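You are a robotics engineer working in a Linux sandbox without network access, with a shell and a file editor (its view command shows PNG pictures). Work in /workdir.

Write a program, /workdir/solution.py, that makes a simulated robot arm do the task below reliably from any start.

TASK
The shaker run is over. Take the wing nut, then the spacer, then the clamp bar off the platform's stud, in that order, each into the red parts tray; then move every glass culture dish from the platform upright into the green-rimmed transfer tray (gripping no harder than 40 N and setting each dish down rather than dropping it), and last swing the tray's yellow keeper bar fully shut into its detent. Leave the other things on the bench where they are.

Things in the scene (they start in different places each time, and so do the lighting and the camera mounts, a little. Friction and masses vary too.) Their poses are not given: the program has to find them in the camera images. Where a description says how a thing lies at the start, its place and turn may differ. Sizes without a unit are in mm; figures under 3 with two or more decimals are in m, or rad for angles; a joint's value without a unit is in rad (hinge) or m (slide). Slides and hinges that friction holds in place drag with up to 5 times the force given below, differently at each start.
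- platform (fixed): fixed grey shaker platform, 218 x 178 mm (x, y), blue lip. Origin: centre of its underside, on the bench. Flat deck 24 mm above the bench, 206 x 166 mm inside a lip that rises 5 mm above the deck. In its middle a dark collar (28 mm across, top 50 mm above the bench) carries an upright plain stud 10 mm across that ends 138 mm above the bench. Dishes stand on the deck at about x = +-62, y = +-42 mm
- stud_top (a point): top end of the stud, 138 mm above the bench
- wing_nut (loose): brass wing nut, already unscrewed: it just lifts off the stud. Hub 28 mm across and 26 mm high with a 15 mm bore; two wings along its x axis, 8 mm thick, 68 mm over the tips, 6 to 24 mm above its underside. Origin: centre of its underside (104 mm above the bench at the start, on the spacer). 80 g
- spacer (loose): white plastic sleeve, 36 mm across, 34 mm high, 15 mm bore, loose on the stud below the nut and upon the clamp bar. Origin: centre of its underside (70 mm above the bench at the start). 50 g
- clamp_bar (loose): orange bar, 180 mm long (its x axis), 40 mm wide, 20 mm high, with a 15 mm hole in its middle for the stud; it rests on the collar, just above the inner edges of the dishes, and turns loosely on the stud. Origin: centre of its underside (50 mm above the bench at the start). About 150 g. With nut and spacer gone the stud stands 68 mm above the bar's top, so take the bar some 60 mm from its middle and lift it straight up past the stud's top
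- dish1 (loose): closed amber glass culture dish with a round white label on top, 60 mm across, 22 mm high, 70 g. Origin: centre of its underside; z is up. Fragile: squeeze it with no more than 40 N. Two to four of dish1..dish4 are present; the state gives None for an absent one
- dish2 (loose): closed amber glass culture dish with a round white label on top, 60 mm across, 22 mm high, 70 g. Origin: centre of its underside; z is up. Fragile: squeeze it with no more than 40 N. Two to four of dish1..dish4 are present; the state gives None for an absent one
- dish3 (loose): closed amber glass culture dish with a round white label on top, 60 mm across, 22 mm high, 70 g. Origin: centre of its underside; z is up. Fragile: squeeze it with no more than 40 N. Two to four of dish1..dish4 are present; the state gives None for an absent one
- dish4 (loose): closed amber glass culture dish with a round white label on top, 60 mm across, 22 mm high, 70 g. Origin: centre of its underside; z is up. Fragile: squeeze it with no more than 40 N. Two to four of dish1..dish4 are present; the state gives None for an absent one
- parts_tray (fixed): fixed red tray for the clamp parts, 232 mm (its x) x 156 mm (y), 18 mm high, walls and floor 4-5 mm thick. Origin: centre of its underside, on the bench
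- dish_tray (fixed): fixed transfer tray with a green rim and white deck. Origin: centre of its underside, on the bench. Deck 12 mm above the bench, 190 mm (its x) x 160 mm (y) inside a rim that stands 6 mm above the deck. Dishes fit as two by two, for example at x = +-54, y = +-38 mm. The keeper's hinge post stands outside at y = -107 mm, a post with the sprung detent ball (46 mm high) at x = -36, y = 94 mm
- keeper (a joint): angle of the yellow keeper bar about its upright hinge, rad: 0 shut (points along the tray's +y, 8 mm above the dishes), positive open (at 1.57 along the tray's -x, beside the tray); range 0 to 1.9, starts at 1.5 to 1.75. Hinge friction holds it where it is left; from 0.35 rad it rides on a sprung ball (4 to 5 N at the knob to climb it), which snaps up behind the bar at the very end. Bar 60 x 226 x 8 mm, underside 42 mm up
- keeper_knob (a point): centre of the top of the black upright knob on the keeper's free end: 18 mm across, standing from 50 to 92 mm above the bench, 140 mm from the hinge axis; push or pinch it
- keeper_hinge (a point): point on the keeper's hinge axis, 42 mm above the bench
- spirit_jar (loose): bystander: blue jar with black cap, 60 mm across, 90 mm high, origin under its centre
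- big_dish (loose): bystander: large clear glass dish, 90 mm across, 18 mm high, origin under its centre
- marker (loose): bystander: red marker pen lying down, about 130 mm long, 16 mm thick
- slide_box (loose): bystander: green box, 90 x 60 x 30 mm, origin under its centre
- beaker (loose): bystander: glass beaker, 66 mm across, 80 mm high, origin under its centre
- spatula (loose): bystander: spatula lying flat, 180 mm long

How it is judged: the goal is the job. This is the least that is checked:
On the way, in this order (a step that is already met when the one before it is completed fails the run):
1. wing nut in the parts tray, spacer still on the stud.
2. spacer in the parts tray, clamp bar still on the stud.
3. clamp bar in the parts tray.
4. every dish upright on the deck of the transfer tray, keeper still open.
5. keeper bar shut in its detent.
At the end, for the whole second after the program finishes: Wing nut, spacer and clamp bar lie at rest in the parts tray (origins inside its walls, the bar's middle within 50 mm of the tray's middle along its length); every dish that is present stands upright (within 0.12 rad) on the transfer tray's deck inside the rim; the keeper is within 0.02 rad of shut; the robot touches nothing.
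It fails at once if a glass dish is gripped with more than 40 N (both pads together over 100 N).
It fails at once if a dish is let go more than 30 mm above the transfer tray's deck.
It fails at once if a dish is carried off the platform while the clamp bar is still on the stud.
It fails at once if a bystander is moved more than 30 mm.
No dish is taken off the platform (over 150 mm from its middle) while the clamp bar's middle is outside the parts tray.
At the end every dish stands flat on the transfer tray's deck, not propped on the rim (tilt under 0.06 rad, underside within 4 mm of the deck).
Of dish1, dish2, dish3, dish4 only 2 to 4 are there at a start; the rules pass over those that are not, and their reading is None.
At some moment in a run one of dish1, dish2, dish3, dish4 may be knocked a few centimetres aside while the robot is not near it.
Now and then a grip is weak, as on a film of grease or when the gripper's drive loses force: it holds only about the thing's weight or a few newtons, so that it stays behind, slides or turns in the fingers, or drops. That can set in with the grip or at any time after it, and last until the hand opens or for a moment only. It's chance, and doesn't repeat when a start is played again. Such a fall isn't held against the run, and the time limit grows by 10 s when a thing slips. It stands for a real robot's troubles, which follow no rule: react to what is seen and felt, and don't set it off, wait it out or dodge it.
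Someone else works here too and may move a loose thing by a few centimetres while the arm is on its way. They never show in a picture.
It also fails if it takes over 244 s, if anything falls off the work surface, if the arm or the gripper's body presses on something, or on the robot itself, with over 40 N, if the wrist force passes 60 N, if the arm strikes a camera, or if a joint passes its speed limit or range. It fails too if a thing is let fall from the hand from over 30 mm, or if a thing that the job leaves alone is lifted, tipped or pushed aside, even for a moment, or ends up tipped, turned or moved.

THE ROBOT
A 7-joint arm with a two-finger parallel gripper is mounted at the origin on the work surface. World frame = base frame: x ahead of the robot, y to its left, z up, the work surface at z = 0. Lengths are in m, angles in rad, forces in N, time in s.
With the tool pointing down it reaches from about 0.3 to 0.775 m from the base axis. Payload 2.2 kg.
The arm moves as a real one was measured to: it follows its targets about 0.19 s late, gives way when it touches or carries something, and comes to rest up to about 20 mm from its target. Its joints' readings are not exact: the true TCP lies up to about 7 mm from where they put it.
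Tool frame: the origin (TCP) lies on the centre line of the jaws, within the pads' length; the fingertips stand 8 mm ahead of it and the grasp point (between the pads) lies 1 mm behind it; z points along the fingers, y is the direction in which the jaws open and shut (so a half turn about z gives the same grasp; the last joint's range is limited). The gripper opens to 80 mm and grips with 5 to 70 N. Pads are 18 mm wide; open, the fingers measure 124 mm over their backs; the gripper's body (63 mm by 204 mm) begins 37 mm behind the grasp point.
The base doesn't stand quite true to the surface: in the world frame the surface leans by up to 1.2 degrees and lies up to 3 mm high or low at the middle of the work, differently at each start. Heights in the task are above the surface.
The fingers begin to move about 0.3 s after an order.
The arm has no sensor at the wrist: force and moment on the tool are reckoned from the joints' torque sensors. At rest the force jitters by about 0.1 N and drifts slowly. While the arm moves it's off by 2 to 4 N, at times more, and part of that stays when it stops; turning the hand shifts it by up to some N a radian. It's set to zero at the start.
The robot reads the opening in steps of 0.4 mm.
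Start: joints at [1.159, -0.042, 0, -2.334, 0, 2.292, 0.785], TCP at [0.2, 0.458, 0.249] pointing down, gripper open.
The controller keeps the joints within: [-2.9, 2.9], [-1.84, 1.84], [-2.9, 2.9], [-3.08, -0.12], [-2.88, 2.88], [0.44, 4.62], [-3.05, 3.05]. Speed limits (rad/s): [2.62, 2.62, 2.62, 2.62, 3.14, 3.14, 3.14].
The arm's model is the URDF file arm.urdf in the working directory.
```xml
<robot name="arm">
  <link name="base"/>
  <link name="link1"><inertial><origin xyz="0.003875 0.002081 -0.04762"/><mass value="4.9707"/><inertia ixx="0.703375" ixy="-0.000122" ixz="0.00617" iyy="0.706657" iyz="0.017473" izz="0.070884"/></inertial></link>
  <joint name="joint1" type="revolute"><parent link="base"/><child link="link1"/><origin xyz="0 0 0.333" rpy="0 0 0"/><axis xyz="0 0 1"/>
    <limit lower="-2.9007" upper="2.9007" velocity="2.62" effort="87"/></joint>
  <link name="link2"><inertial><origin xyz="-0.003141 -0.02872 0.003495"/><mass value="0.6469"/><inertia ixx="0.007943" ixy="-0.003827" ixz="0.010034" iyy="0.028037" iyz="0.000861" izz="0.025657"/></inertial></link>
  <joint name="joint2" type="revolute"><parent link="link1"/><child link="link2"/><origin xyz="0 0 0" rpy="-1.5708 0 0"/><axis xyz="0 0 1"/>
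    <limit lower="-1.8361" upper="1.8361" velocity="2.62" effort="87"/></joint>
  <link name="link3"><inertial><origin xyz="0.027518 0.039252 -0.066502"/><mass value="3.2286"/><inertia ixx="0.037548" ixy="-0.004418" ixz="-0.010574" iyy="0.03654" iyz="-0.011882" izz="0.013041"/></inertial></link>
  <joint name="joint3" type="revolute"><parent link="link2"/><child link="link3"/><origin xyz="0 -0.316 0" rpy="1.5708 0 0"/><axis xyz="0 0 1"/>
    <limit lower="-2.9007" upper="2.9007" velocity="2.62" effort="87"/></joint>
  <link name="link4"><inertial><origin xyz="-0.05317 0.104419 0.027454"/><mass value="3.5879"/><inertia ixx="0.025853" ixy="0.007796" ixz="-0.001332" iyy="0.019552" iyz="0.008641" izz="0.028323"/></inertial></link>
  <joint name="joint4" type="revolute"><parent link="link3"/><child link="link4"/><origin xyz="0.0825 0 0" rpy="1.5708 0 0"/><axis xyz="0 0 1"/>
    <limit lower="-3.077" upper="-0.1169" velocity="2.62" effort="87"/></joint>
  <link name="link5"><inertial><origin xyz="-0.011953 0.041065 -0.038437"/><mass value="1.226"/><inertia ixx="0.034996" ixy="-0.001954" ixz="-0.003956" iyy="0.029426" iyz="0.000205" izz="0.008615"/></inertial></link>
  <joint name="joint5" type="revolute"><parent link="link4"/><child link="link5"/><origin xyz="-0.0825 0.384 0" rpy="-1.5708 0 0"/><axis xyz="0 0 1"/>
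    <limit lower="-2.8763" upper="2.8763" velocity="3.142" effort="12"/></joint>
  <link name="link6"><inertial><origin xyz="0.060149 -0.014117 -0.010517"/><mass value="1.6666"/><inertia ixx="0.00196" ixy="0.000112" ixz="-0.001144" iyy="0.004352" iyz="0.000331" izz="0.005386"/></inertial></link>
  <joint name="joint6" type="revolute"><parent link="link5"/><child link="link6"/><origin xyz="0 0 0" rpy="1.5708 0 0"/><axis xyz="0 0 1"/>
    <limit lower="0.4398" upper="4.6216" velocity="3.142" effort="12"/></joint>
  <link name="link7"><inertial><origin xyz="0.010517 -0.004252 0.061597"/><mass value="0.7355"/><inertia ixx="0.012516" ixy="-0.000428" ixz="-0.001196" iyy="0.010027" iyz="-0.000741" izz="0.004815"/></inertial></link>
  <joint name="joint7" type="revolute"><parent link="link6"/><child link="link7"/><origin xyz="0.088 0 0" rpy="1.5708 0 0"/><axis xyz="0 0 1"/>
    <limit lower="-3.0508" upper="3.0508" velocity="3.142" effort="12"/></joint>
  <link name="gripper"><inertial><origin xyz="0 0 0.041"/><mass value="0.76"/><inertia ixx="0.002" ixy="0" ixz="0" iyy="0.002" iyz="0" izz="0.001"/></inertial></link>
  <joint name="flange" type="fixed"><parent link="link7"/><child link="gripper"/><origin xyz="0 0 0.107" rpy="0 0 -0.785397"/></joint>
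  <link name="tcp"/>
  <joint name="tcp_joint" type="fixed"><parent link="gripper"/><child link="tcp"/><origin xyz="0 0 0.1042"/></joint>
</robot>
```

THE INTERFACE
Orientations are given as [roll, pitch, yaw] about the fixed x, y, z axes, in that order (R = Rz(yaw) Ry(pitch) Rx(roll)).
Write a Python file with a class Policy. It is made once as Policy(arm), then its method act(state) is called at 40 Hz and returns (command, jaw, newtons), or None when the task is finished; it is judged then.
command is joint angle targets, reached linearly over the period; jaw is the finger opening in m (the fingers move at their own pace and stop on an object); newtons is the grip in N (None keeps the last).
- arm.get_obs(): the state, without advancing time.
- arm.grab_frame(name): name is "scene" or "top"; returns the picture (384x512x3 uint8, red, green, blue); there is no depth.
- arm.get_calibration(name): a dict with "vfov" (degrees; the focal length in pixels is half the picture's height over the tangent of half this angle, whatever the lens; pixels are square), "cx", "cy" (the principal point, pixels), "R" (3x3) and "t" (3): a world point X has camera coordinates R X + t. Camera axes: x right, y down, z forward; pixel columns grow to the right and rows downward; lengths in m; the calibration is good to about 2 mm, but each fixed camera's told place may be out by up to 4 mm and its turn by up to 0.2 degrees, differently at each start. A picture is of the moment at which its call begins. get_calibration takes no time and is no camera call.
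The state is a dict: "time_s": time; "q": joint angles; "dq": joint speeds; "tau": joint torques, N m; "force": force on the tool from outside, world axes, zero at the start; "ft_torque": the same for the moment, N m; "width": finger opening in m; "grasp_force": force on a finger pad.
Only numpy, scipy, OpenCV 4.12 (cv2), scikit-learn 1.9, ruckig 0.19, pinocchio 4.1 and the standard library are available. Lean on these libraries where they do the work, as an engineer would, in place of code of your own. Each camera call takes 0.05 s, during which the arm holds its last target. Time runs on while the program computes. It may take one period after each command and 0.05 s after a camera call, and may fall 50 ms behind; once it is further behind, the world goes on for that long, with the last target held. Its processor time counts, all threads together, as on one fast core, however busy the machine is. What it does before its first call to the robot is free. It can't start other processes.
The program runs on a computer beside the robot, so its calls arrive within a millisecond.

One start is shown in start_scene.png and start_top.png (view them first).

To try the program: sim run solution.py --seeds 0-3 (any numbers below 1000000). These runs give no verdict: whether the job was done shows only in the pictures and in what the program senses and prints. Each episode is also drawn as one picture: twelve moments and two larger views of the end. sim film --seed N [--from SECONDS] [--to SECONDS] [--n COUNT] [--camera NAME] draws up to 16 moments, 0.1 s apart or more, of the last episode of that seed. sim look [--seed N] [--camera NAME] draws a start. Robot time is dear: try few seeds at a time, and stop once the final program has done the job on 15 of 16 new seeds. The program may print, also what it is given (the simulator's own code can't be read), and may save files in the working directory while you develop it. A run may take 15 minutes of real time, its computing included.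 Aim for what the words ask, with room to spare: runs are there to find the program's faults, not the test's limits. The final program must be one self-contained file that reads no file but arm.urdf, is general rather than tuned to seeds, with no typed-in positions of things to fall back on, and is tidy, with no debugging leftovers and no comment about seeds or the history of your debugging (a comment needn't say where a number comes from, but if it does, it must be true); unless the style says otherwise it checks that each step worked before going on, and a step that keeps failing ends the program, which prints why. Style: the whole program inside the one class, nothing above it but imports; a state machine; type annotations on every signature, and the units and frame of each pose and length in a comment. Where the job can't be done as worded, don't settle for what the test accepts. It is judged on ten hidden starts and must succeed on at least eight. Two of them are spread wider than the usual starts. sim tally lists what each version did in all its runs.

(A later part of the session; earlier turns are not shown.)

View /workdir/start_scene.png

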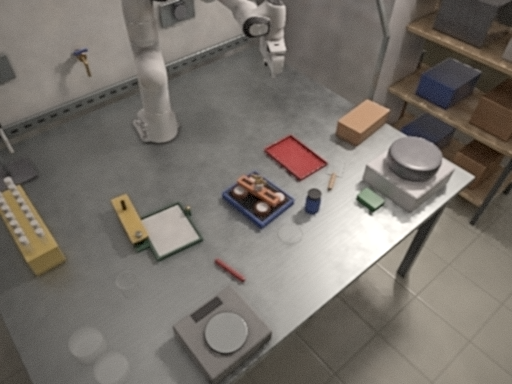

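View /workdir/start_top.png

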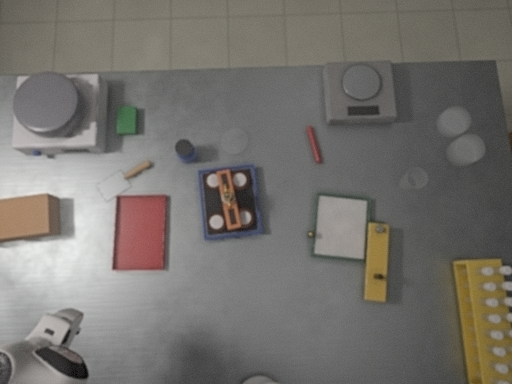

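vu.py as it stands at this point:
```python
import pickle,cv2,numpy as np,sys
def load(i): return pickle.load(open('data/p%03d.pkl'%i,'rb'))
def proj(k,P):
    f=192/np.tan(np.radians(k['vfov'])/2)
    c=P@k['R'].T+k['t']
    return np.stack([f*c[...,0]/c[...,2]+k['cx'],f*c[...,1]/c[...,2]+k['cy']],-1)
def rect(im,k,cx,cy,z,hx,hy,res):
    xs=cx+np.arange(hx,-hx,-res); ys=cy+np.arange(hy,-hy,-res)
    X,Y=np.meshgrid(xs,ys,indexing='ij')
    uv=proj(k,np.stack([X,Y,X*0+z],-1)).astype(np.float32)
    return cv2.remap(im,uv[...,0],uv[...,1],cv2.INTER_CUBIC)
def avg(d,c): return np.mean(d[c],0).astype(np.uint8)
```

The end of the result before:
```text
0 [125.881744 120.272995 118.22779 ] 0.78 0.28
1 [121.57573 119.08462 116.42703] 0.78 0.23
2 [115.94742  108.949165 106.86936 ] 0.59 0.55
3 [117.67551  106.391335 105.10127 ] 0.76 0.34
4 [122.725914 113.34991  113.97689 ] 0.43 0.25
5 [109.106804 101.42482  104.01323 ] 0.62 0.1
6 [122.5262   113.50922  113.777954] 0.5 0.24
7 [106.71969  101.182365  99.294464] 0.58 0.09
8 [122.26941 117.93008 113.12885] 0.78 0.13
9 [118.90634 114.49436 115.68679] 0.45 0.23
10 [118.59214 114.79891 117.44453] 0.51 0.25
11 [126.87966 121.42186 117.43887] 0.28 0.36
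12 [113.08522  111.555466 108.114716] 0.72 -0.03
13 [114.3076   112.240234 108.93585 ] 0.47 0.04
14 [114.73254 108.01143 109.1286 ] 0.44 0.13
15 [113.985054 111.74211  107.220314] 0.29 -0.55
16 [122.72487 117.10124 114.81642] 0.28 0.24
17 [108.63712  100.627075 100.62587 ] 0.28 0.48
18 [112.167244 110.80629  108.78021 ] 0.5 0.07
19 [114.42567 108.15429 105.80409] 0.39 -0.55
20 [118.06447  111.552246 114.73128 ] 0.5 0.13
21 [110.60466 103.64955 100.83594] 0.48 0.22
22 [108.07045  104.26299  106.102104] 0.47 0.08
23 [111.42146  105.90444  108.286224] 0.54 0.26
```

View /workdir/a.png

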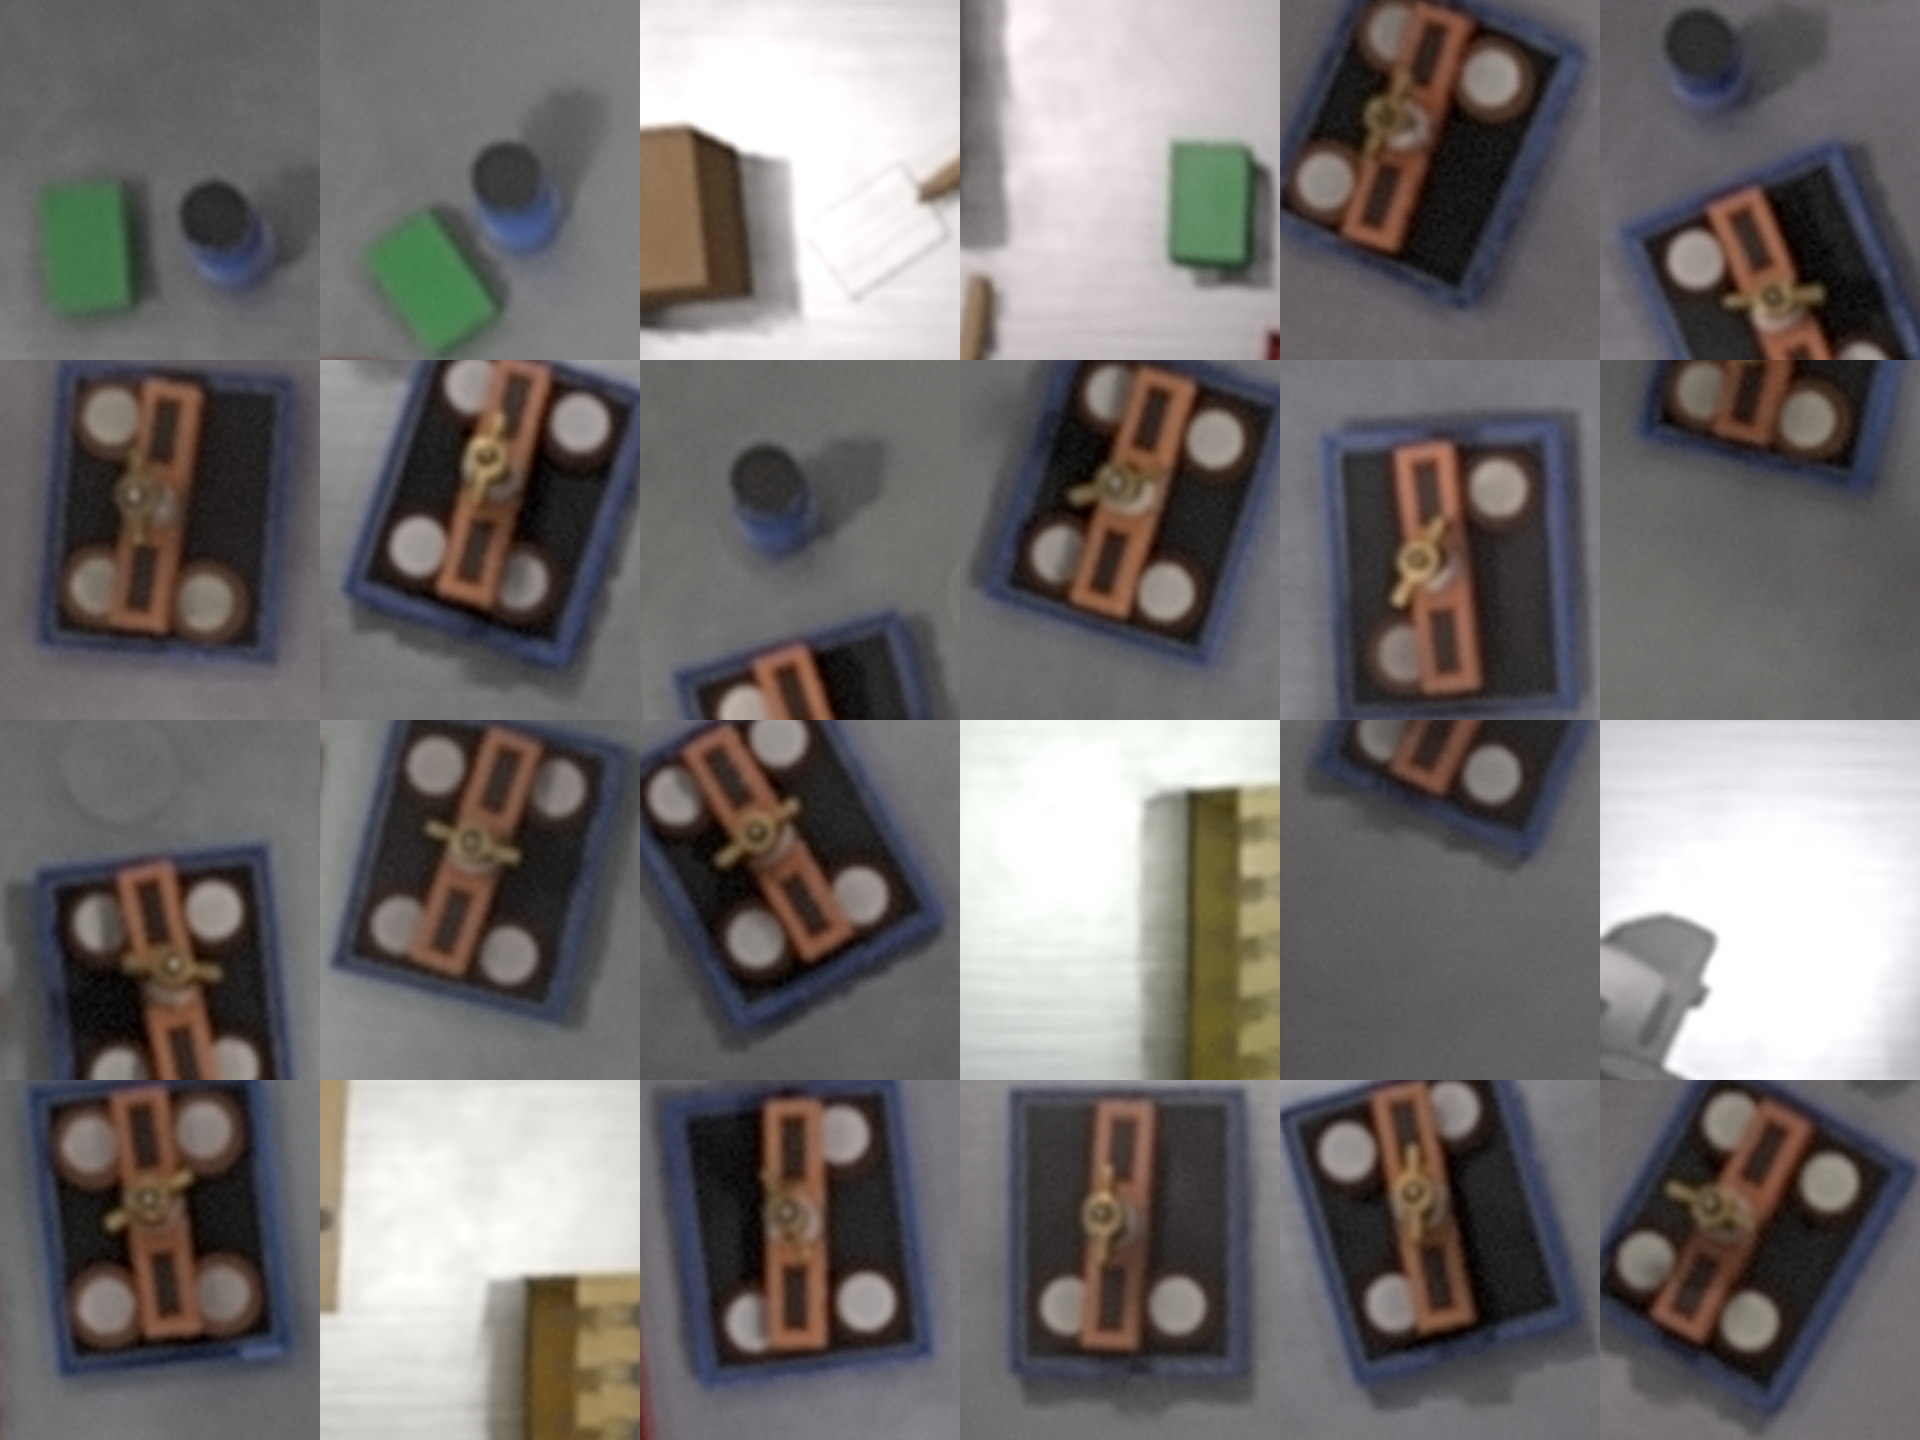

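```bash
cd /workdir; cat > per.py <<'E'
from vu import *
from scipy import ndimage, optimize
import time
RES=.003; X0,Y0,NX,NY=.15,-.66,240,440
def feats(im,k):
    g=np.median(rect(im,k,.5,0,0,.25,.5,.01).reshape(-1,3),0)
    im=(im*g.mean()/g).astype(np.float32); h,s,v=cv2.split(cv2.cvtColor(im,cv2.COLOR_RGB2HSV))
    c=s*v/(v+25)
    def tone(h0,w,c0,c1): return np.clip((w-abs((h-h0+180)%360-180))/(.35*w),0,1)*np.clip((c-c0)/(c1-c0),0,1)
    return dict(light=np.log(im.mean(2)+20),red=tone(358,14,.1,.3),orange=tone(18,13,.15,.35),brass=tone(44,19,.1,.3),yellow=tone(48,20,.15,.4),green=tone(145,45,.04,.2),blue=tone(225,30,.08,.3))
def sdf(boxes,x,y):
    return np.min([np.hypot(np.maximum(abs(x)-hx+r,0),np.maximum(abs(y)-hy+r,0))+np.minimum(np.maximum(abs(x)-hx+r,abs(y)-hy+r),0)-r for hx,hy,r in boxes],0)
def sten(boxes,x,y,bi,bo):
    d=sdf(boxes,x,y); i=(d<0)&(d>-bi); o=(d>=0)&(d<bo); return i/i.sum()-o/o.sum()
def sample(f,k,P):
    uv=proj(k,P); return ndimage.map_coordinates(f,[uv[...,1],uv[...,0]],order=1,mode='nearest')
def search(f,k,z,boxes,bi,bo,n):
    X,Y=np.meshgrid(X0+RES*np.arange(NX),Y0+RES*np.arange(NY),indexing='ij')
    o=sample(f,k,np.dstack([X,Y,X*0+z])); m=int((max(np.hypot(a,b) for a,b,r in boxes)+bo)/RES)+1
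    u,v=np.mgrid[-m:m+1,-m:m+1]*RES; S=[]
    A=np.arange(n)*np.pi/n
    for a in A: S.append(cv2.filter2D(o,-1,sten(boxes,u*np.cos(a)+v*np.sin(a),v*np.cos(a)-u*np.sin(a),bi,bo).astype(np.float32)))
    S=np.array(S);a,i,j=np.unravel_index(S.argmax(),S.shape); return np.array([X[i,j],Y[i,j],A[a]]),S.max()
def refine(f,k,z,boxes,p,b=.006,bo=None):
    bo=bo or b
    m=int((max(max(a,c) for a,c,r in boxes)+bo)/.002)+1; u,v=(np.mgrid[-m:m,-m:m]+.5)*.002; w=sten(boxes,u,v,b,bo); u,v,w=u[w!=0],v[w!=0],w[w!=0]
    def c(p): return -w@sample(f,k,np.c_[p[0]+u*np.cos(p[2])-v*np.sin(p[2]),p[1]+u*np.sin(p[2])+v*np.cos(p[2]),u*0+z])
    r=optimize.minimize(c,p,method='Nelder-Mead',options=dict(initial_simplex=np.vstack([p,p+np.diag([.003,.003,.04])]),xatol=2e-4,fatol=1e-4)); return r.x,-r.fun
def loc(p,q):
    d=q[:2]-p[:2];return np.array([d[0]*np.cos(p[2])+d[1]*np.sin(p[2]),d[1]*np.cos(p[2])-d[0]*np.sin(p[2]),(q[2]-p[2]+np.pi/2)%np.pi-np.pi/2])
if __name__=='__main__':
  np.set_printoptions(precision=3,suppress=True,linewidth=220)
  for i in range(24):
    d=load(i); im=np.mean(d['top'],0).astype(np.float32); k=d['top_cal']; F=feats(im,k); t=time.time()
    pl,s1=search(F['blue'],k,.02,[(.109,.089,0)],.012,.012,36)
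    sz=[]
    R=[(refine(-F['blue'],k,.0265,[(.103-e,.083-e,0)],pl),e) for e in (0,.002,.004,.006,.008)];(pl,s2),e1=max(R,key=lambda r:r[0][1])
    pl2,_=refine(F['blue'],k,.0145,[(.111,.091,0)],pl)
    rt,s3=search(F['red'],k,.012,[(.116,.078,0)],.02,.012,36); rt,_=refine(F['red'],k,.009,[(.117,.079,0)],rt)
    gt,s4=search(F['green'],k,.015,[(.105,.09,0)],.01,.01,36)
    R=[(refine(F['light'],k,.015,[(.095-e,.08-e,0)],gt),e) for e in (0,.002,.004,.006,.008)];(gt,s5),e2=max(R,key=lambda r:r[0][1])
    br,s6=search(F['orange'],k,.07,[(.09,.02,0)],.01,.01,36); br,_=refine(F['orange'],k,.062,[(.09,.02,0)],br)
    N=[(.034,.004,0),(.014,.014,.014)]
    nu,s7=search(F['brass'],k,.126,N,.01,.008,18); nu,_=refine(F['brass'],k,.122,N,nu)
    kp,s8=search(F['yellow'],k,.05,[(.113,.03,0)],.015,.012,36); kp,_=refine(F['yellow'],k,.047,[(.113,.03,0)],kp)
    gt[2]=(gt[2]+np.pi/2)%np.pi-np.pi/2; l=loc(gt,kp)
    hin=np.array([0,-.107]);dv=np.array([np.cos(l[2]),np.sin(l[2])])
    print(i,pl,rt[:2],gt,'%.2f '*8%(s1,s2,s3,s4,s5,s6,s7,s8),e1,e2,'\n     out',loc(pl,pl2)[:2]*1e3,'bar',loc(pl,br)*[1e3,1e3,1],'nut',loc(pl,nu)*[1e3,1e3,1],'kp',(l[:2]+dv*.095-hin)*1e3,l[2].round(3))
E
python per.py
```

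```text
0 [0.535 0.262 1.497] [0.658 0.026] [ 0.64  -0.208 -0.007] 0.30 0.20 0.72 0.17 0.34 0.41 0.50 0.68  0.006 0.004 
     out [-2.387 -0.277] bar [-26.314  27.028   1.556] nut [-22.79   21.358   1.309] kp [2.139 3.154] -0.022
1 [0.517 0.056 2.94 ] [0.533 0.394] [ 0.563 -0.273 -0.147] 0.36 0.50 0.65 0.22 0.40 0.42 0.60 0.60  0.004 0.004 
     out [-3.269  0.072] bar [ 2.049  7.153 -0.001] nut [-0.143  1.731  0.777] kp [-1.361  6.175] 0.146
2 [0.49  0.293 3.054] [ 0.521 -0.08 ] [ 0.571 -0.33  -0.122] 0.34 0.42 0.77 0.19 0.42 0.42 0.48 0.60  0.004 0.004 
     out [1.102 1.837] bar [ 4.535 10.656  0.031] nut [-0.814  6.896  1.055] kp [-0.349 -3.281] 0.077
3 [ 0.587 -0.082  2.875] [0.534 0.166] [ 0.559 -0.301 -0.121] 0.34 0.41 0.86 0.29 0.37 0.35 0.46 0.64  0.006 0.004 
     out [-0.773  1.664] bar [ 5.697 -7.193  0.041] nut [-5.698 -1.322  0.06 ] kp [-3.824  4.956] 0.087
4 [0.484 0.246 1.138] [0.561 0.024] [ 0.588 -0.2   -0.118] 0.29 0.22 0.82 0.28 0.37 0.43 0.45 0.64  0.006 0.002 
     out [4.182 0.722] bar [ 8.246 25.336 -1.453] nut [20.243 39.374  0.954] kp [-0.573  4.506] 0.137
5 [0.524 0.083 0.393] [0.485 0.335] [ 0.59  -0.214 -0.205] 0.33 0.46 0.79 0.31 0.43 0.38 0.52 0.70  0.004 0.004 
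     out [ 1.05  -2.917] bar [-5.068 -9.031 -0.02 ] nut [-2.898 -8.718  1.083] kp [0.233 4.488] 0.126
6 [0.524 0.238 3.057] [ 0.68  -0.072] [ 0.437 -0.232 -0.24 ] 0.28 0.40 0.78 0.16 0.34 0.40 0.45 0.67  0.002 0.002 
     out [-1.087 -1.976] bar [ 4.612  7.639 -0.068] nut [-20.371  -3.567   0.876] kp [-0.815  1.429] 0.18
7 [0.627 0.083 2.81 ] [0.593 0.321] [ 0.553 -0.32  -0.173] 0.35 0.46 0.76 0.22 0.47 0.38 0.51 0.66  0.004 0.004 
     out [2.263 0.997] bar [ 7.999 12.201 -0.114] nut [2.098 6.761 0.001] kp [-3.533  4.616] 0.06
8 [0.604 0.119 0.276] [0.59  0.342] [ 0.88   0.353 -0.571] 0.36 0.42 0.81 0.23 0.04 0.40 0.59 0.68  0.004 0.008 
     out [ 1.717 -1.693] bar [-4.845 -8.698  0.021] nut [ 0.54  -1.526  1.474] kp [  32.304 -590.   ] 0.493
9 [0.482 0.22  2.825] [ 0.545 -0.021] [ 0.463 -0.276 -0.208] 0.31 0.48 0.78 0.19 0.38 0.36 0.48 0.67  0.002 0.002 
     out [-0.772 -3.191] bar [2.987 8.381 0.012] nut [-144.378  544.366   -0.787] kp [6.086 4.188] 0.006
10 [0.507 0.267 1.622] [0.602 0.019] [ 0.676  0.377 -1.552] 0.25 0.17 0.76 0.16 0.06 0.41 0.54 0.65  0.006 0.006 
     out [-1.057 -1.682] bar [-26.378  23.921  -1.523] nut [-19.647  22.083   1.111] kp [ 735.406 -200.678] -1.529
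11 [0.445 0.354 2.897] [0.626 0.009] [ 0.5   -0.288 -0.056] 0.38 0.54 0.82 0.17 0.42 0.40 0.47 0.66  0.004 0.002 
     out [-2.325 -1.774] bar [ 0.371 10.885 -0.009] nut [-222.434  676.371   -0.974] kp [4.396 5.442] 0.027
12 [ 0.654 -0.041  0.114] [0.563 0.185] [ 0.813  0.297 -1.248] 0.35 0.44 0.81 0.15 0.02 0.37 0.59 0.60  0.004 0.006 
     out [1.042 0.483] bar [-5.447  7.614  0.057] nut [-1.547  1.705  1.515] kp [ 587.533 -424.75 ] 1.034
13 [0.502 0.04  2.899] [0.495 0.26 ] [ 0.656 -0.232 -0.227] 0.29 0.38 0.77 0.17 0.35 0.39 0.54 0.67  0.002 0.004 
     out [-1.324  0.877] bar [ 2.156  6.55  -0.084] nut [-1.191  3.147  1.258] kp [0.015 1.813] 0.056
14 [0.481 0.15  0.498] [0.416 0.383] [0.7   0.253 1.42 ] 0.35 0.50 0.74 0.16 0.06 0.38 0.51 0.67  0.004 0 
     out [-2.209  1.768] bar [-5.49   6.014  0.044] nut [-2.833  4.938 -1.227] kp [-590.226  277.186] -1.348
15 [0.458 0.079 1.676] [0.396 0.308] [ 0.462 -0.237 -0.201] 0.33 0.26 0.76 0.21 0.34 0.37 0.60 0.53  0.006 0.002 
     out [ 4.56  -0.322] bar [ 25.263 -18.67    1.493] nut [ 20.86  -23.146   1.146] kp [-0.658  6.656] 0.112
16 [0.451 0.214 2.744] [ 0.598 -0.05 ] [0.791 0.283 0.096] 0.34 0.45 0.82 0.14 0.02 0.43 0.56 0.43  0.004 0.002 
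     out [ 1.136 -1.521] bar [ 1.715  6.886 -0.058] nut [-0.404 -2.542  0.978] kp [-288.988 -529.955] -0.008
17 [0.483 0.266 1.568] [ 0.427 -0.032] [ 0.481 -0.288 -0.223] 0.27 0.20 0.79 0.29 0.41 0.31 0.53 0.55  0.006 0.004 
     out [-3.     0.364] bar [-24.312  25.014  -1.546] nut [-929.347  201.149    0.231] kp [1.324 7.092] 0.218
18 [0.538 0.077 0.11 ] [0.378 0.283] [ 0.532 -0.192  0.021] 0.33 0.55 0.77 0.20 0.34 0.35 0.56 0.71  0.004 0.002 
     out [ 1.338 -0.49 ] bar [-4.857  5.932  0.012] nut [-1.153 -2.493 -1.416] kp [-1.46   3.692] 0.163
19 [ 0.623 -0.028  2.798] [0.602 0.344] [ 0.57  -0.315 -0.124] 0.33 0.38 0.78 0.15 0.36 0.39 0.60 0.43  0.004 0.002 
     out [ 0.528 -1.877] bar [ 5.466 -4.809 -0.005] nut [-0.524  1.048  0.038] kp [-174.181 -215.032] 0.103
20 [0.52  0.129 0.141] [0.441 0.337] [ 0.691  0.284 -1.388] 0.36 0.49 0.79 0.16 0.04 0.39 0.53 0.54  0.004 0.008 
     out [3.341 2.123] bar [ 0.936 -6.168 -0.068] nut [3.503 5.319 0.428] kp [ 594.103 -168.23 ] 1.188
21 [0.504 0.222 0.003] [ 0.638 -0.064] [ 0.524 -0.338  0.05 ] 0.24 0.30 0.82 0.24 0.43 0.33 0.50 0.64  0.002 0.002 
     out [-1.22  1.07] bar [-3.85   1.582  0.015] nut [ 0.703 -1.213 -0.034] kp [-4.083  4.885] 0.008
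22 [0.512 0.095 0.294] [0.54  0.337] [ 0.501 -0.18  -0.115] 0.41 0.44 0.86 0.18 0.42 0.39 0.52 0.72  0.004 0.004 
     out [-1.365 -1.136] bar [-4.82  -5.909 -0.066] nut [ 4.461 -2.715 -0.142] kp [-1.448  2.198] 0.036
23 [0.57  0.28  2.616] [ 0.619 -0.008] [ 0.837  0.292 -0.02 ] 0.40 0.47 0.86 0.22 0.03 0.40 0.47 0.70  0.004 0.006 
     out [ 0.518 -0.506] bar [3.807 8.625 0.021] nut [-1.986 -0.469  1.535] kp [-274.521 -527.216] -0.176
```

```bash
cd /workdir; cat > per2.py <<'E'
from per import *
np.set_printoptions(precision=3,suppress=True,linewidth=220)
def crop(im,k,p,z,h=.15):
    u,v=np.mgrid[-h:h:.0005,-h:h:.0005]
    P=np.dstack([p[0]+u*np.cos(p[2])-v*np.sin(p[2]),p[1]+u*np.sin(p[2])+v*np.cos(p[2]),u*0+z]);uv=proj(k,P).astype(np.float32)
    return cv2.remap(im,uv[...,0],uv[...,1],cv2.INTER_CUBIC)
A=[]
def w(p): p[2]=(p[2]+np.pi/2)%np.pi-np.pi/2; return p
for i in range(24):
    d=load(i); im=np.mean(d['top'],0).astype(np.float32); k=d['top_cal']; F=feats(im,k)
    dark=-F['light']-2*F['blue']
    pl,s1=search(F['blue']*.0-F['light']+F['orange'],k,.026,[(.112,.092,0)],.022,.015,36)
    br,s6=search(F['orange'],k,.07,[(.09,.02,0)],.02,.01,36); br,_=refine(F['orange'],k,.066,[(.09,.02,0)],br)
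    pl,s=refine(F['blue'],k,.0145,[(.114,.094,0)],np.r_[br[:2],br[2]],.012,.012)
    pl,s=refine(-F['blue'],k,.0265,[(.099,.079,0)],pl)
    gt,s4=search(F['light']-3*F['green']-F['yellow']*3,k,.015,[(.092,.077,0)],.02,.012,36)
    gt,s5=refine(F['light'],k,.015,[(.092,.077,0)],gt)
    kp,s8=search(F['yellow'],k,.05,[(.113,.03,0)],.03,.02,36); kp,_=refine(F['yellow'],k,.047,[(.113,.03,0)],kp)
    print(i,w(pl),w(gt),s4.round(2),w(kp),loc(pl,br)*1e3)
    A.append([crop(im,k,pl,.0265),crop(im,k,gt,.015),crop(im,k,kp,.05),crop(im,k,w(br),.07)])
o=np.clip(np.hstack(np.median(A,0)),0,255).astype(np.uint8)[...,::-1].copy()
cv2.imwrite('a.png',o)
M=np.median(A,0)
print(M[0][350,490:560:3].round().tolist());print(M[0][490:560:3,390].round().tolist())
E
python per2.py
```

View /workdir/a.png

```text
0 [ 0.509  0.247 -0.08 ] [ 0.64  -0.208 -0.008] 1.41 [ 0.546 -0.309 -0.029] [  -4.122  -13.592 -164.146]
1 [ 0.517  0.056 -0.202] [ 0.563 -0.273 -0.146] 1.42 [ 0.452 -0.373 -0.001] [-2.739 -7.364  0.174]
2 [ 0.49   0.294 -0.087] [ 0.57  -0.33  -0.122] 1.47 [ 0.462 -0.429 -0.008] [ -4.654 -11.657  30.485]
3 [ 0.589 -0.082 -0.265] [ 0.559 -0.301 -0.121] 1.42 [ 0.448 -0.398 -0.034] [-13.645  15.372 306.703]
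4 [ 0.47   0.273 -0.421] [ 0.588 -0.2   -0.119] 1.51 [ 0.48  -0.303  0.019] [ -1.475 -10.832 106.595]
5 [0.524 0.084 0.395] [ 0.59  -0.214 -0.205] 1.55 [ 0.475 -0.307 -0.078] [ -5.932  -9.058 -22.103]
6 [ 0.523  0.239 -0.084] [ 0.437 -0.233 -0.241] 0.88 [ 0.316 -0.329 -0.06 ] [ -0.15  -16.653  62.84 ]
7 [ 0.627  0.083 -0.332] [ 0.553 -0.32  -0.173] 1.6 [ 0.438 -0.41  -0.113] [  -8.628  -13.318 -114.458]
8 [0.605 0.119 0.277] [ 0.557 -0.153 -0.249] 1.37 [ 0.436 -0.244 -0.078] [-5.506 -8.752 19.726]
9 [ 0.481  0.22  -0.317] [ 0.462 -0.277 -0.208] 1.49 [ 0.354 -0.359 -0.203] [-2.317 -9.377 13.   ]
10 [0.484 0.249 0.051] [ 0.578 -0.251 -0.076] 1.14 [ 0.477 -0.358  0.061] [ -4.335 -15.853 -72.113]
11 [ 0.445  0.354 -0.246] [ 0.5   -0.289 -0.054] 1.47 [ 0.404 -0.387 -0.029] [ -0.838 -12.057  -8.592]
12 [ 0.654 -0.042  0.113] [ 0.519 -0.333 -0.234] 1.01 [ 0.403 -0.409 -0.214] [-6.469  7.905 56.968]
13 [ 0.502  0.041 -0.244] [ 0.655 -0.232 -0.226] 1.21 [ 0.539 -0.319 -0.171] [ -2.144  -7.414 -82.484]
14 [0.481 0.15  0.498] [ 0.452 -0.204 -0.045] 1.37 [ 0.348 -0.311  0.071] [  -7.517  -10.21  -195.945]
15 [0.48  0.098 0.091] [ 0.461 -0.238 -0.2  ] 1.35 [ 0.346 -0.326 -0.089] [ -2.328  -9.834 151.726]
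16 [ 0.451  0.214 -0.397] [ 0.278 -0.494  1.479] 0.66 [ 0.47  -0.387  0.088] [ -1.733  -7.668 -58.67 ]
17 [ 0.46   0.249 -0.002] [ 0.481 -0.288 -0.222] 1.28 [ 0.365 -0.386 -0.005] [-1.498 -7.488 23.274]
18 [0.538 0.077 0.109] [ 0.532 -0.193  0.019] 1.25 [ 0.439 -0.313  0.184] [-5.679  5.548 15.547]
19 [ 0.623 -0.028 -0.344] [ 0.57  -0.316 -0.123] 1.13 [ 0.263 -0.61  -0.021] [  -7.779  -10.495 -220.563]
20 [0.52  0.129 0.14 ] [ 0.544 -0.247 -0.173] 1.0 [ 0.435 -0.332 -0.2  ] [ -0.42   -6.338 -65.877]
21 [0.504 0.222 0.003] [ 0.524 -0.338  0.051] 1.65 [ 0.43  -0.445  0.059] [  -5.637  -12.148 -246.258]
22 [0.512 0.095 0.293] [ 0.5   -0.18  -0.113] 1.47 [ 0.393 -0.276 -0.079] [  -9.939  -11.574 -285.871]
23 [ 0.57   0.28  -0.526] [ 0.58  -0.237 -0.226] 0.96 [ 0.457 -0.318 -0.196] [-3.652 -9.724 19.846]
[[100.0, 100.0, 108.0], [102.0, 101.0, 108.0], [105.0, 103.0, 109.0], [108.0, 106.0, 110.0], [109.0, 106.0, 110.0], [110.0, 108.0, 110.0], [112.0, 110.0, 112.0], [115.0, 112.0, 114.0], [117.0, 114.0, 116.0], [121.0, 118.0, 119.0], [123.0, 119.0, 122.0], [123.0, 119.0, 122.0], [123.0, 119.0, 122.0], [123.0, 120.0, 122.0], [123.0, 121.0, 122.0], [124.0, 120.0, 122.0], [123.0, 120.0, 122.0], [123.0, 119.0, 121.0], [122.0, 119.0, 122.0], [122.0, 119.0, 122.0], [123.0, 119.0, 121.0], [124.0, 119.0, 121.0], [121.0, 119.0, 116.0], [113.0, 110.0, 109.0]]
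[[54.0, 49.0, 53.0], [54.0, 50.0, 58.0], [58.0, 54.0, 67.0], [57.0, 56.0, 71.0], [55.0, 57.0, 73.0], [57.0, 58.0, 76.0], [57.0, 60.0, 80.0], [62.0, 67.0, 85.0], [68.0, 73.0, 90.0], [76.0, 81.0, 99.0], [84.0, 87.0, 104.0], [89.0, 92.0, 106.0], [93.0, 95.0, 107.0], [95.0, 98.0, 106.0], [97.0, 98.0, 105.0], [100.0, 100.0, 106.0], [102.0, 101.0, 106.0], [105.0, 105.0, 108.0], [106.0, 107.0, 109.0], [109.0, 109.0, 109.0], [111.0, 109.0, 110.0], [113.0, 111.0, 112.0], [115.0, 112.0, 112.0], [116.0, 114.0, 114.0]]
```

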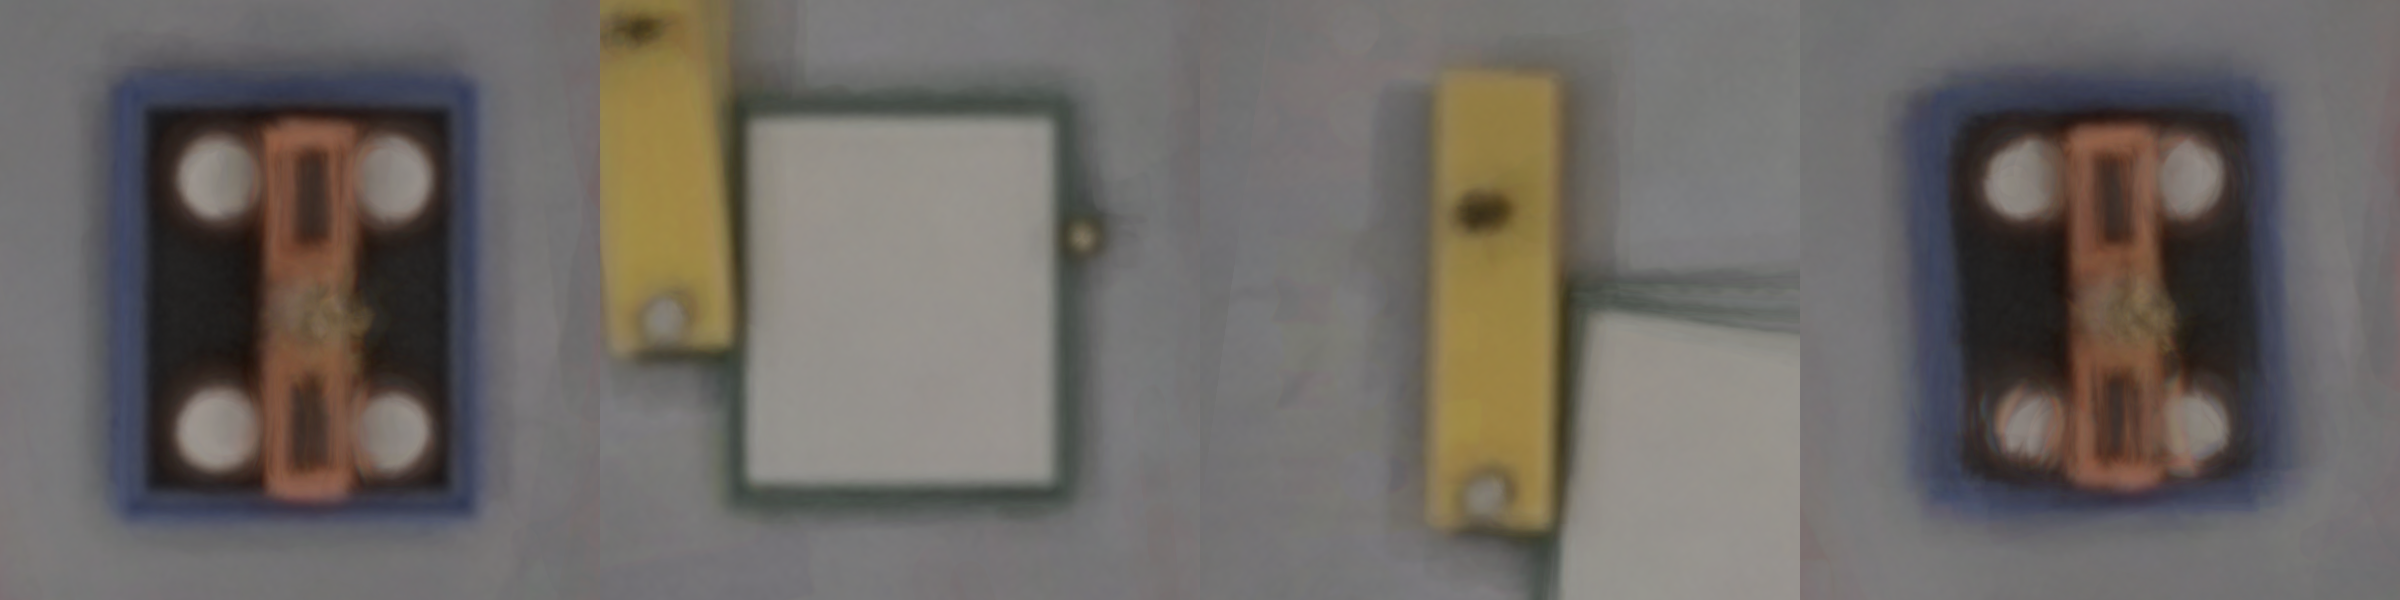

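```bash
cd /workdir; cat > per3.py <<'E'
from per import *
import per
def feats(im,k):
    g=np.median(rect(im,k,.5,0,0,.25,.5,.01).reshape(-1,3),0)
    im=(im/g).astype(np.float32); r,g,b=cv2.split(im); l=im.mean(2)
    c=lambda x,hi: np.clip(x/hi,0,1)
    return dict(light=np.log(l+.15),grey=np.minimum(l,1.6),red=c(r-g-2*abs(g-b),.4),orange=c(np.minimum(r-g,2.5*(g-b)),.6),
      brass=c(g-b-.6*abs(r-g),.15),yellow=c(g-b,.5),green=c(g-np.maximum(r,b-.03),.1),blue=c(b-r,.3))
np.set_printoptions(precision=3,suppress=True,linewidth=220)
def w(p): p[2]=(p[2]+np.pi/2)%np.pi-np.pi/2; return p
if __name__=='__main__':
 for i in range(24):
    d=load(i); im=np.mean(d['top'],0).astype(np.float32); k=d['top_cal']; F=feats(im,k)
    if i in (0,16): cv2.imwrite('f%d.png'%i,np.vstack([np.hstack([F[n] for n in r]) for r in (('red','orange','brass'),('yellow','green','blue'))])*255)
    pl,s1=search(F['blue'],k,.02,[(.111,.091,0)],.016,.016,36)
    pl,s2=refine(F['blue'],k,.02,[(.111,.091,0)],pl,.012)
    pl,s2=refine(F['blue']*-.3-np.minimum(F['grey'],.7),k,.024,[(.095,.075,0)],pl,.005)
    rt,s3=search(F['red'],k,.012,[(.116,.078,0)],.02,.012,36); rt,_=refine(F['red'],k,.009,[(.117,.079,0)],rt)
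    br,s6=search(F['orange'],k,.07,[(.09,.02,0)],.02,.01,36); br,_=refine(F['orange'],k,.067,[(.09,.02,0)],br,.01)
    gt,s4=search(F['grey']*.5-F['green']-F['yellow'],k,.012,[(.092,.077,0)],.03,.011,36)
    gt,s5=refine(F['light'],k,.013,[(.092,.077,0)],gt);w(gt)
    N=[(.034,.004,0),(.014,.014,.014)]
    nu,s7=search(F['brass']*(1-F['yellow']*0),k,.126,N,.01,.008,18); nu,_=refine(F['brass'],k,.124,N,np.r_[pl[:2],nu[2]])
    kp,s8=search(F['yellow'],k,.05,[(.113,.03,0)],.03,.02,36); kp,_=refine(F['yellow'],k,.048,[(.113,.03,0)],kp)
    l=loc(gt,kp);hin=np.array([0,-.107]);dv=np.array([np.cos(l[2]),np.sin(l[2])])
    print(i,w(pl),rt[:2],gt,'%.2f '*8%(s1,s2,s3,s4,s5,s6,s7,s8),'bar',(loc(pl,br)*[1e3,1e3,1]).round(1),'nut',(loc(pl,nu)*[1e3,1e3,1]).round(1),'kp',((l[:2]+dv*.097-hin)*1e3).round(1),l[2].round(3))
E
python per3.py; python -c "
import cv2,numpy as np;cv2.imwrite('a.png',np.vstack([cv2.imread('f0.png'),cv2.imread('f16.png')]))"
```

View /workdir/a.png

```text
0 [ 0.508  0.245 -0.082] [0.658 0.026] [ 0.64  -0.208 -0.008] 0.28 0.26 0.67 0.62 0.37 0.21 0.48 0.70  bar [-0.2 -0.5  0. ] nut [ 0.7 -0.6 -0.3] kp [ 3.1 -0.5] -0.046
1 [ 0.516  0.056 -0.201] [0.533 0.399] [ 0.564 -0.274 -0.146] 0.34 0.30 0.58 0.85 0.42 0.25 0.50 0.68  bar [-0.1  0.1 -0. ] nut [ 2.8 -0.   0.7] kp [1.8 1.3] 0.13
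2 [0.468 0.311 1.477] [ 0.521 -0.079] [ 0.571 -0.33  -0.122] 0.25 0.19 0.71 0.53 0.45 0.21 0.48 0.62  bar [-19.2 -22.5  -1.5] nut [-20.5 -20.6  -0.2] kp [1.6 1.1] 0.099
3 [ 0.587 -0.083 -0.267] [0.535 0.166] [0.874 0.203 0.537] 0.27 0.28 0.79 0.35 0.07 0.19 0.44 0.63  bar [-1.3  0.7  0. ] nut [-0.3 -0.1  0.3] kp [-592.2 -249.8] -0.583
4 [ 0.469  0.272 -0.411] [0.561 0.024] [0.881 0.404 0.017] 0.20 0.21 0.79 0.40 0.01 0.18 0.50 0.73  bar [ 1.3 -2.3  0.1] nut [ 3.3  2.6 -0. ] kp [-315.7 -596.9] -0.008
5 [0.523 0.081 0.397] [0.485 0.336] [ 0.849  0.41  -0.041] 0.34 0.31 0.73 0.30 -0.01 0.25 0.48 0.73  bar [-1.5 -0.2 -0. ] nut [ 0.5 -5.5  1.2] kp [-248.5 -632.1] -0.055
6 [ 0.521  0.239 -0.075] [ 0.681 -0.072] [0.872 0.342 0.767] 0.20 0.17 0.70 0.28 0.04 0.15 0.39 0.68  bar [  6.  -12.3   0.1] nut [3.7 0.2 0.1] kp [-801.9  -63.2] -0.833
7 [0.611 0.107 1.239] [0.594 0.321] [ 0.553 -0.32  -0.173] 0.29 0.20 0.68 0.53 0.50 0.20 0.49 0.68  bar [-19.3 -19.4  -1.5] nut [-21.4 -20.    1.6] kp [1.3 1.1] 0.045
8 [0.604 0.117 0.278] [0.59  0.344] [ 0.558 -0.153 -0.248] 0.30 0.28 0.74 0.76 0.39 0.25 0.47 0.65  bar [-2.8  0.1  0. ] nut [2.9 0.9 1.3] kp [1.4 0.7] 0.14
9 [ 0.48   0.221 -0.311] [ 0.545 -0.021] [ 0.462 -0.278 -0.207] 0.22 0.20 0.71 0.50 0.37 0.19 0.44 0.71  bar [ 2. -1.  0.] nut [ 2.1  2.5 -0.9] kp [4.7 0.7] -0.008
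10 [0.483 0.247 0.066] [0.602 0.02 ] [ 0.578 -0.252 -0.076] 0.27 0.20 0.66 0.73 0.36 0.22 0.59 0.67  bar [0.9 0.1 0.1] nut [ 1.4  1.6 -0.5] kp [2.6 1.7] 0.121
11 [ 0.443  0.353 -0.229] [0.626 0.009] [ 0.501 -0.29  -0.054] 0.29 0.18 0.74 0.56 0.41 0.20 0.43 0.71  bar [ 1.9 -1.5 -0. ] nut [1.5 1.2 0.3] kp [2.7 0.7] 0.002
12 [ 0.653 -0.041  0.115] [0.563 0.184] [ 0.519 -0.333 -0.234] 0.29 0.29 0.72 0.50 0.27 0.22 0.40 0.60  bar [-3.9 -0.5  0.1] nut [-1.  -0.2  1.4] kp [2.1 3.5] 0.009
13 [ 0.501  0.04  -0.243] [0.495 0.262] [ 0.656 -0.233 -0.226] 0.24 0.20 0.71 0.73 0.37 0.19 0.45 0.49  bar [ 0.2  0.5 -0.1] nut [3.  0.5 1.5] kp [2.  0.6] 0.047
14 [0.478 0.148 0.501] [0.417 0.385] [ 0.452 -0.204 -0.044] 0.30 0.23 0.71 0.28 0.43 0.20 0.57 0.69  bar [ 0.7 -0.   0. ] nut [ 3.2  1.1 -1.4] kp [-0.4  2.3] 0.106
15 [0.476 0.099 0.093] [0.396 0.308] [ 0.462 -0.238 -0.2  ] 0.29 0.27 0.74 0.58 0.33 0.24 0.53 0.60  bar [-0.2  0.7 -0.1] nut [ 2.6  1.3 -0.4] kp [0.5 4.1] 0.103
16 [ 0.447  0.216 -0.402] [ 0.598 -0.051] [ 0.575 -0.276 -0.085] 0.25 0.16 0.73 0.24 0.24 0.17 0.44 0.51  bar [ 4.2 -2.  -0.1] nut [ 5.9 -1.1  0.9] kp [1.9 2. ] 0.17
17 [ 0.482  0.266 -1.57 ] [ 0.427 -0.032] [ 0.481 -0.289 -0.223] 0.19 0.13 0.76 0.57 0.43 0.20 0.53 0.68  bar [ 19.5 -24.   -1.6] nut [ 16.6 -24.4  -0.6] kp [2.5 1.7] 0.182
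18 [0.535 0.075 0.112] [0.378 0.283] [ 0.532 -0.193  0.019] 0.26 0.23 0.73 0.88 0.35 0.17 0.48 0.73  bar [-1.4 -0.3  0. ] nut [ 1.2 -1.1 -1.1] kp [0.4 1.5] 0.153
19 [ 0.622 -0.027 -0.336] [0.602 0.344] [ 0.571 -0.317 -0.123] 0.28 0.24 0.68 0.65 0.34 0.22 0.58 0.45  bar [-2.8 -1.3 -0. ] nut [ 0.6 -2.1  0.1] kp [3.3 4.8] 0.082
20 [0.519 0.129 0.131] [0.441 0.337] [0.863 0.367 0.734] 0.31 0.26 0.74 0.27 -0.00 0.21 0.42 0.60  bar [ 0.1  0.4 -0.1] nut [1.6 2.4 0.4] kp [-732.8 -204.9] -0.949
21 [0.502 0.222 0.004] [ 0.639 -0.064] [ 0.524 -0.339  0.05 ] 0.19 0.22 0.75 0.54 0.44 0.17 0.55 0.62  bar [ 0.8  0.2 -0.1] nut [ 4.2  0.8 -0.1] kp [0.7 0.4] -0.012
22 [0.51  0.094 0.289] [0.541 0.337] [ 0.501 -0.18  -0.113] 0.31 0.30 0.77 0.61 0.46 0.22 0.49 0.67  bar [ 0.4  0.3 -0.1] nut [ 3.8  0.9 -0.2] kp [ 2.6 -0.3] 0.019
23 [ 0.568  0.28  -0.506] [ 0.62  -0.009] [ 0.58  -0.238 -0.225] 0.32 0.19 0.73 0.41 0.26 0.20 0.52 0.70  bar [ 1.4 -0.8  0. ] nut [ 0.9  2.8 -1.5] kp [-1.9  0.9] 0.03
[ WARN:0@0.319] global loadsave.cpp:1063 imwrite_ Unsupported depth image for selected encoder is fallbacked to CV_8U.
```

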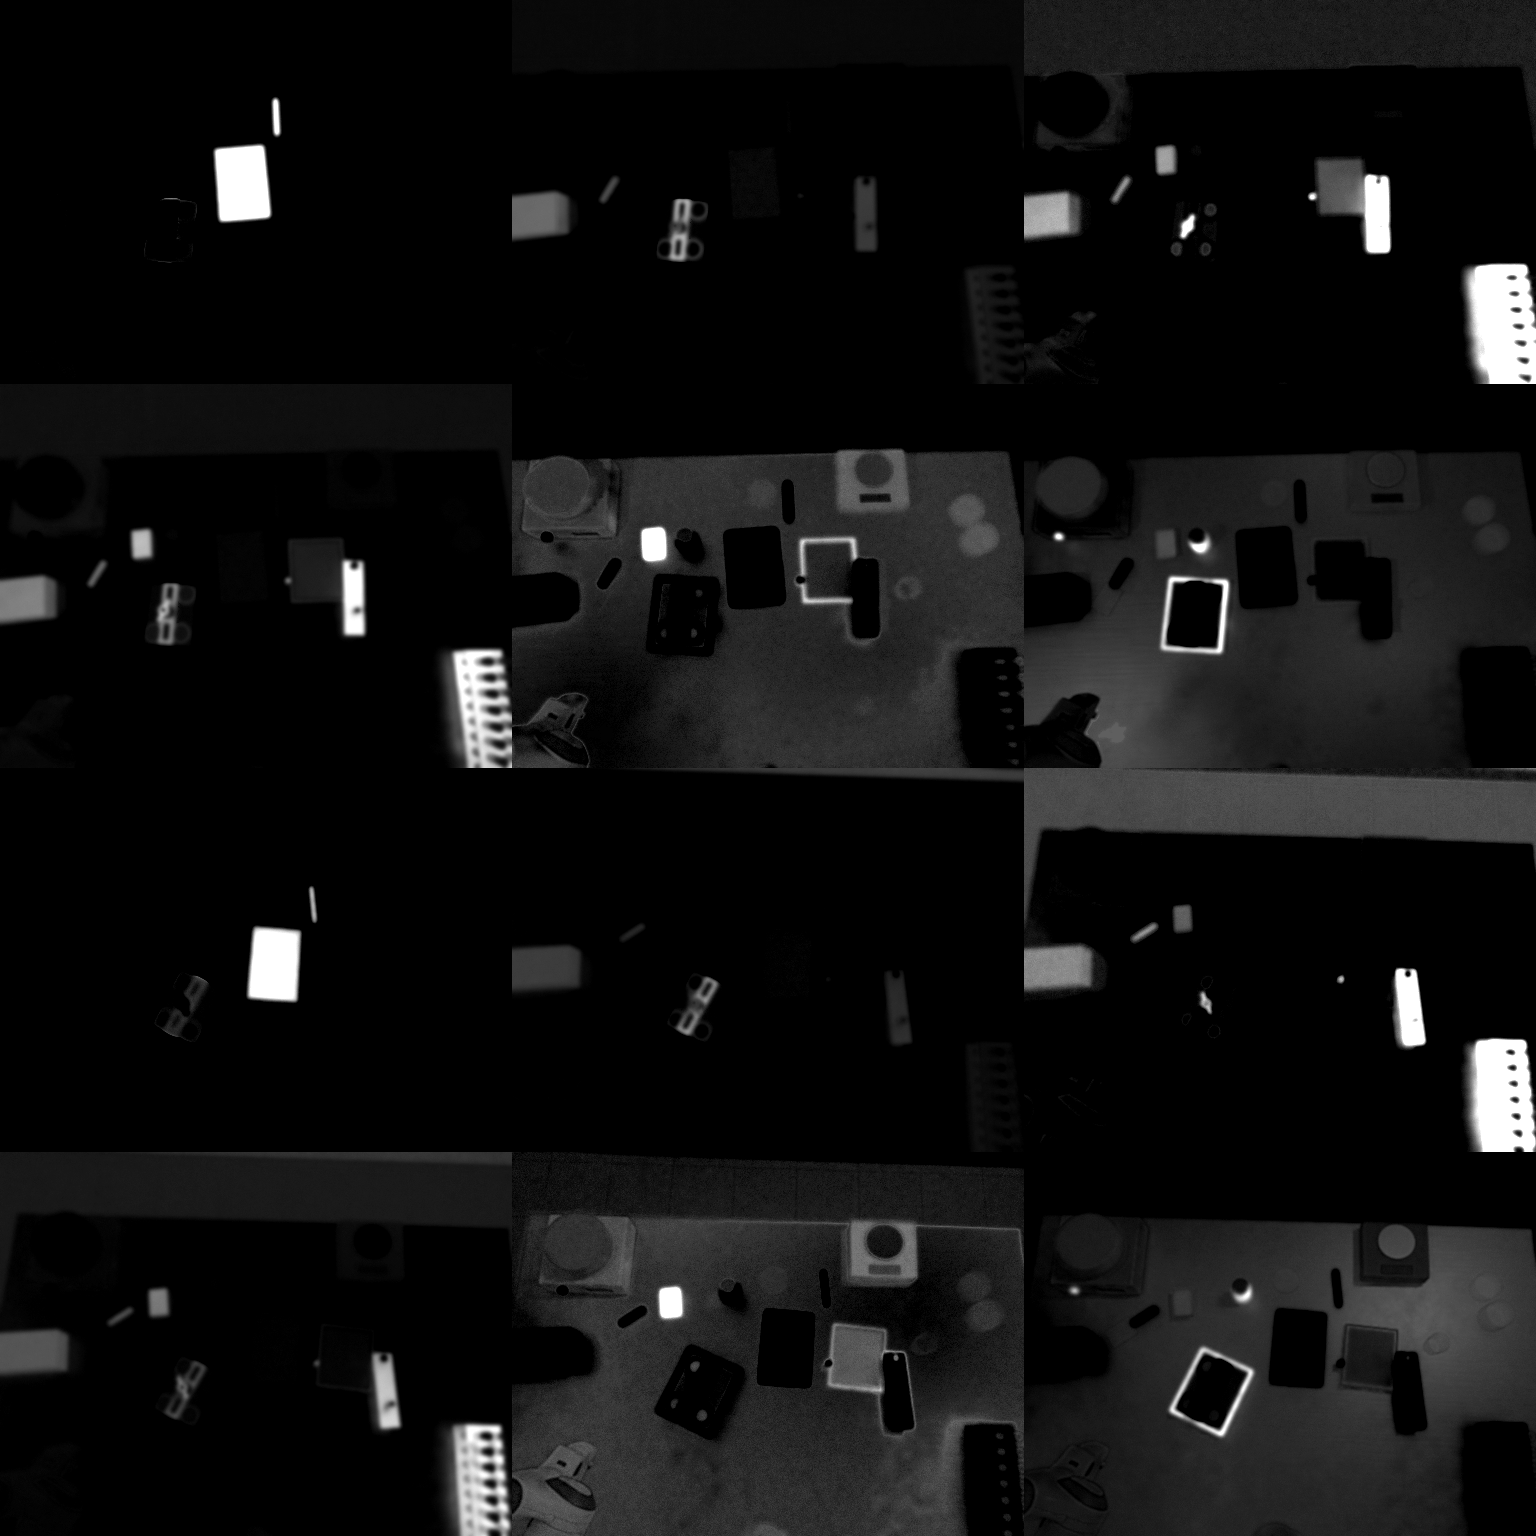

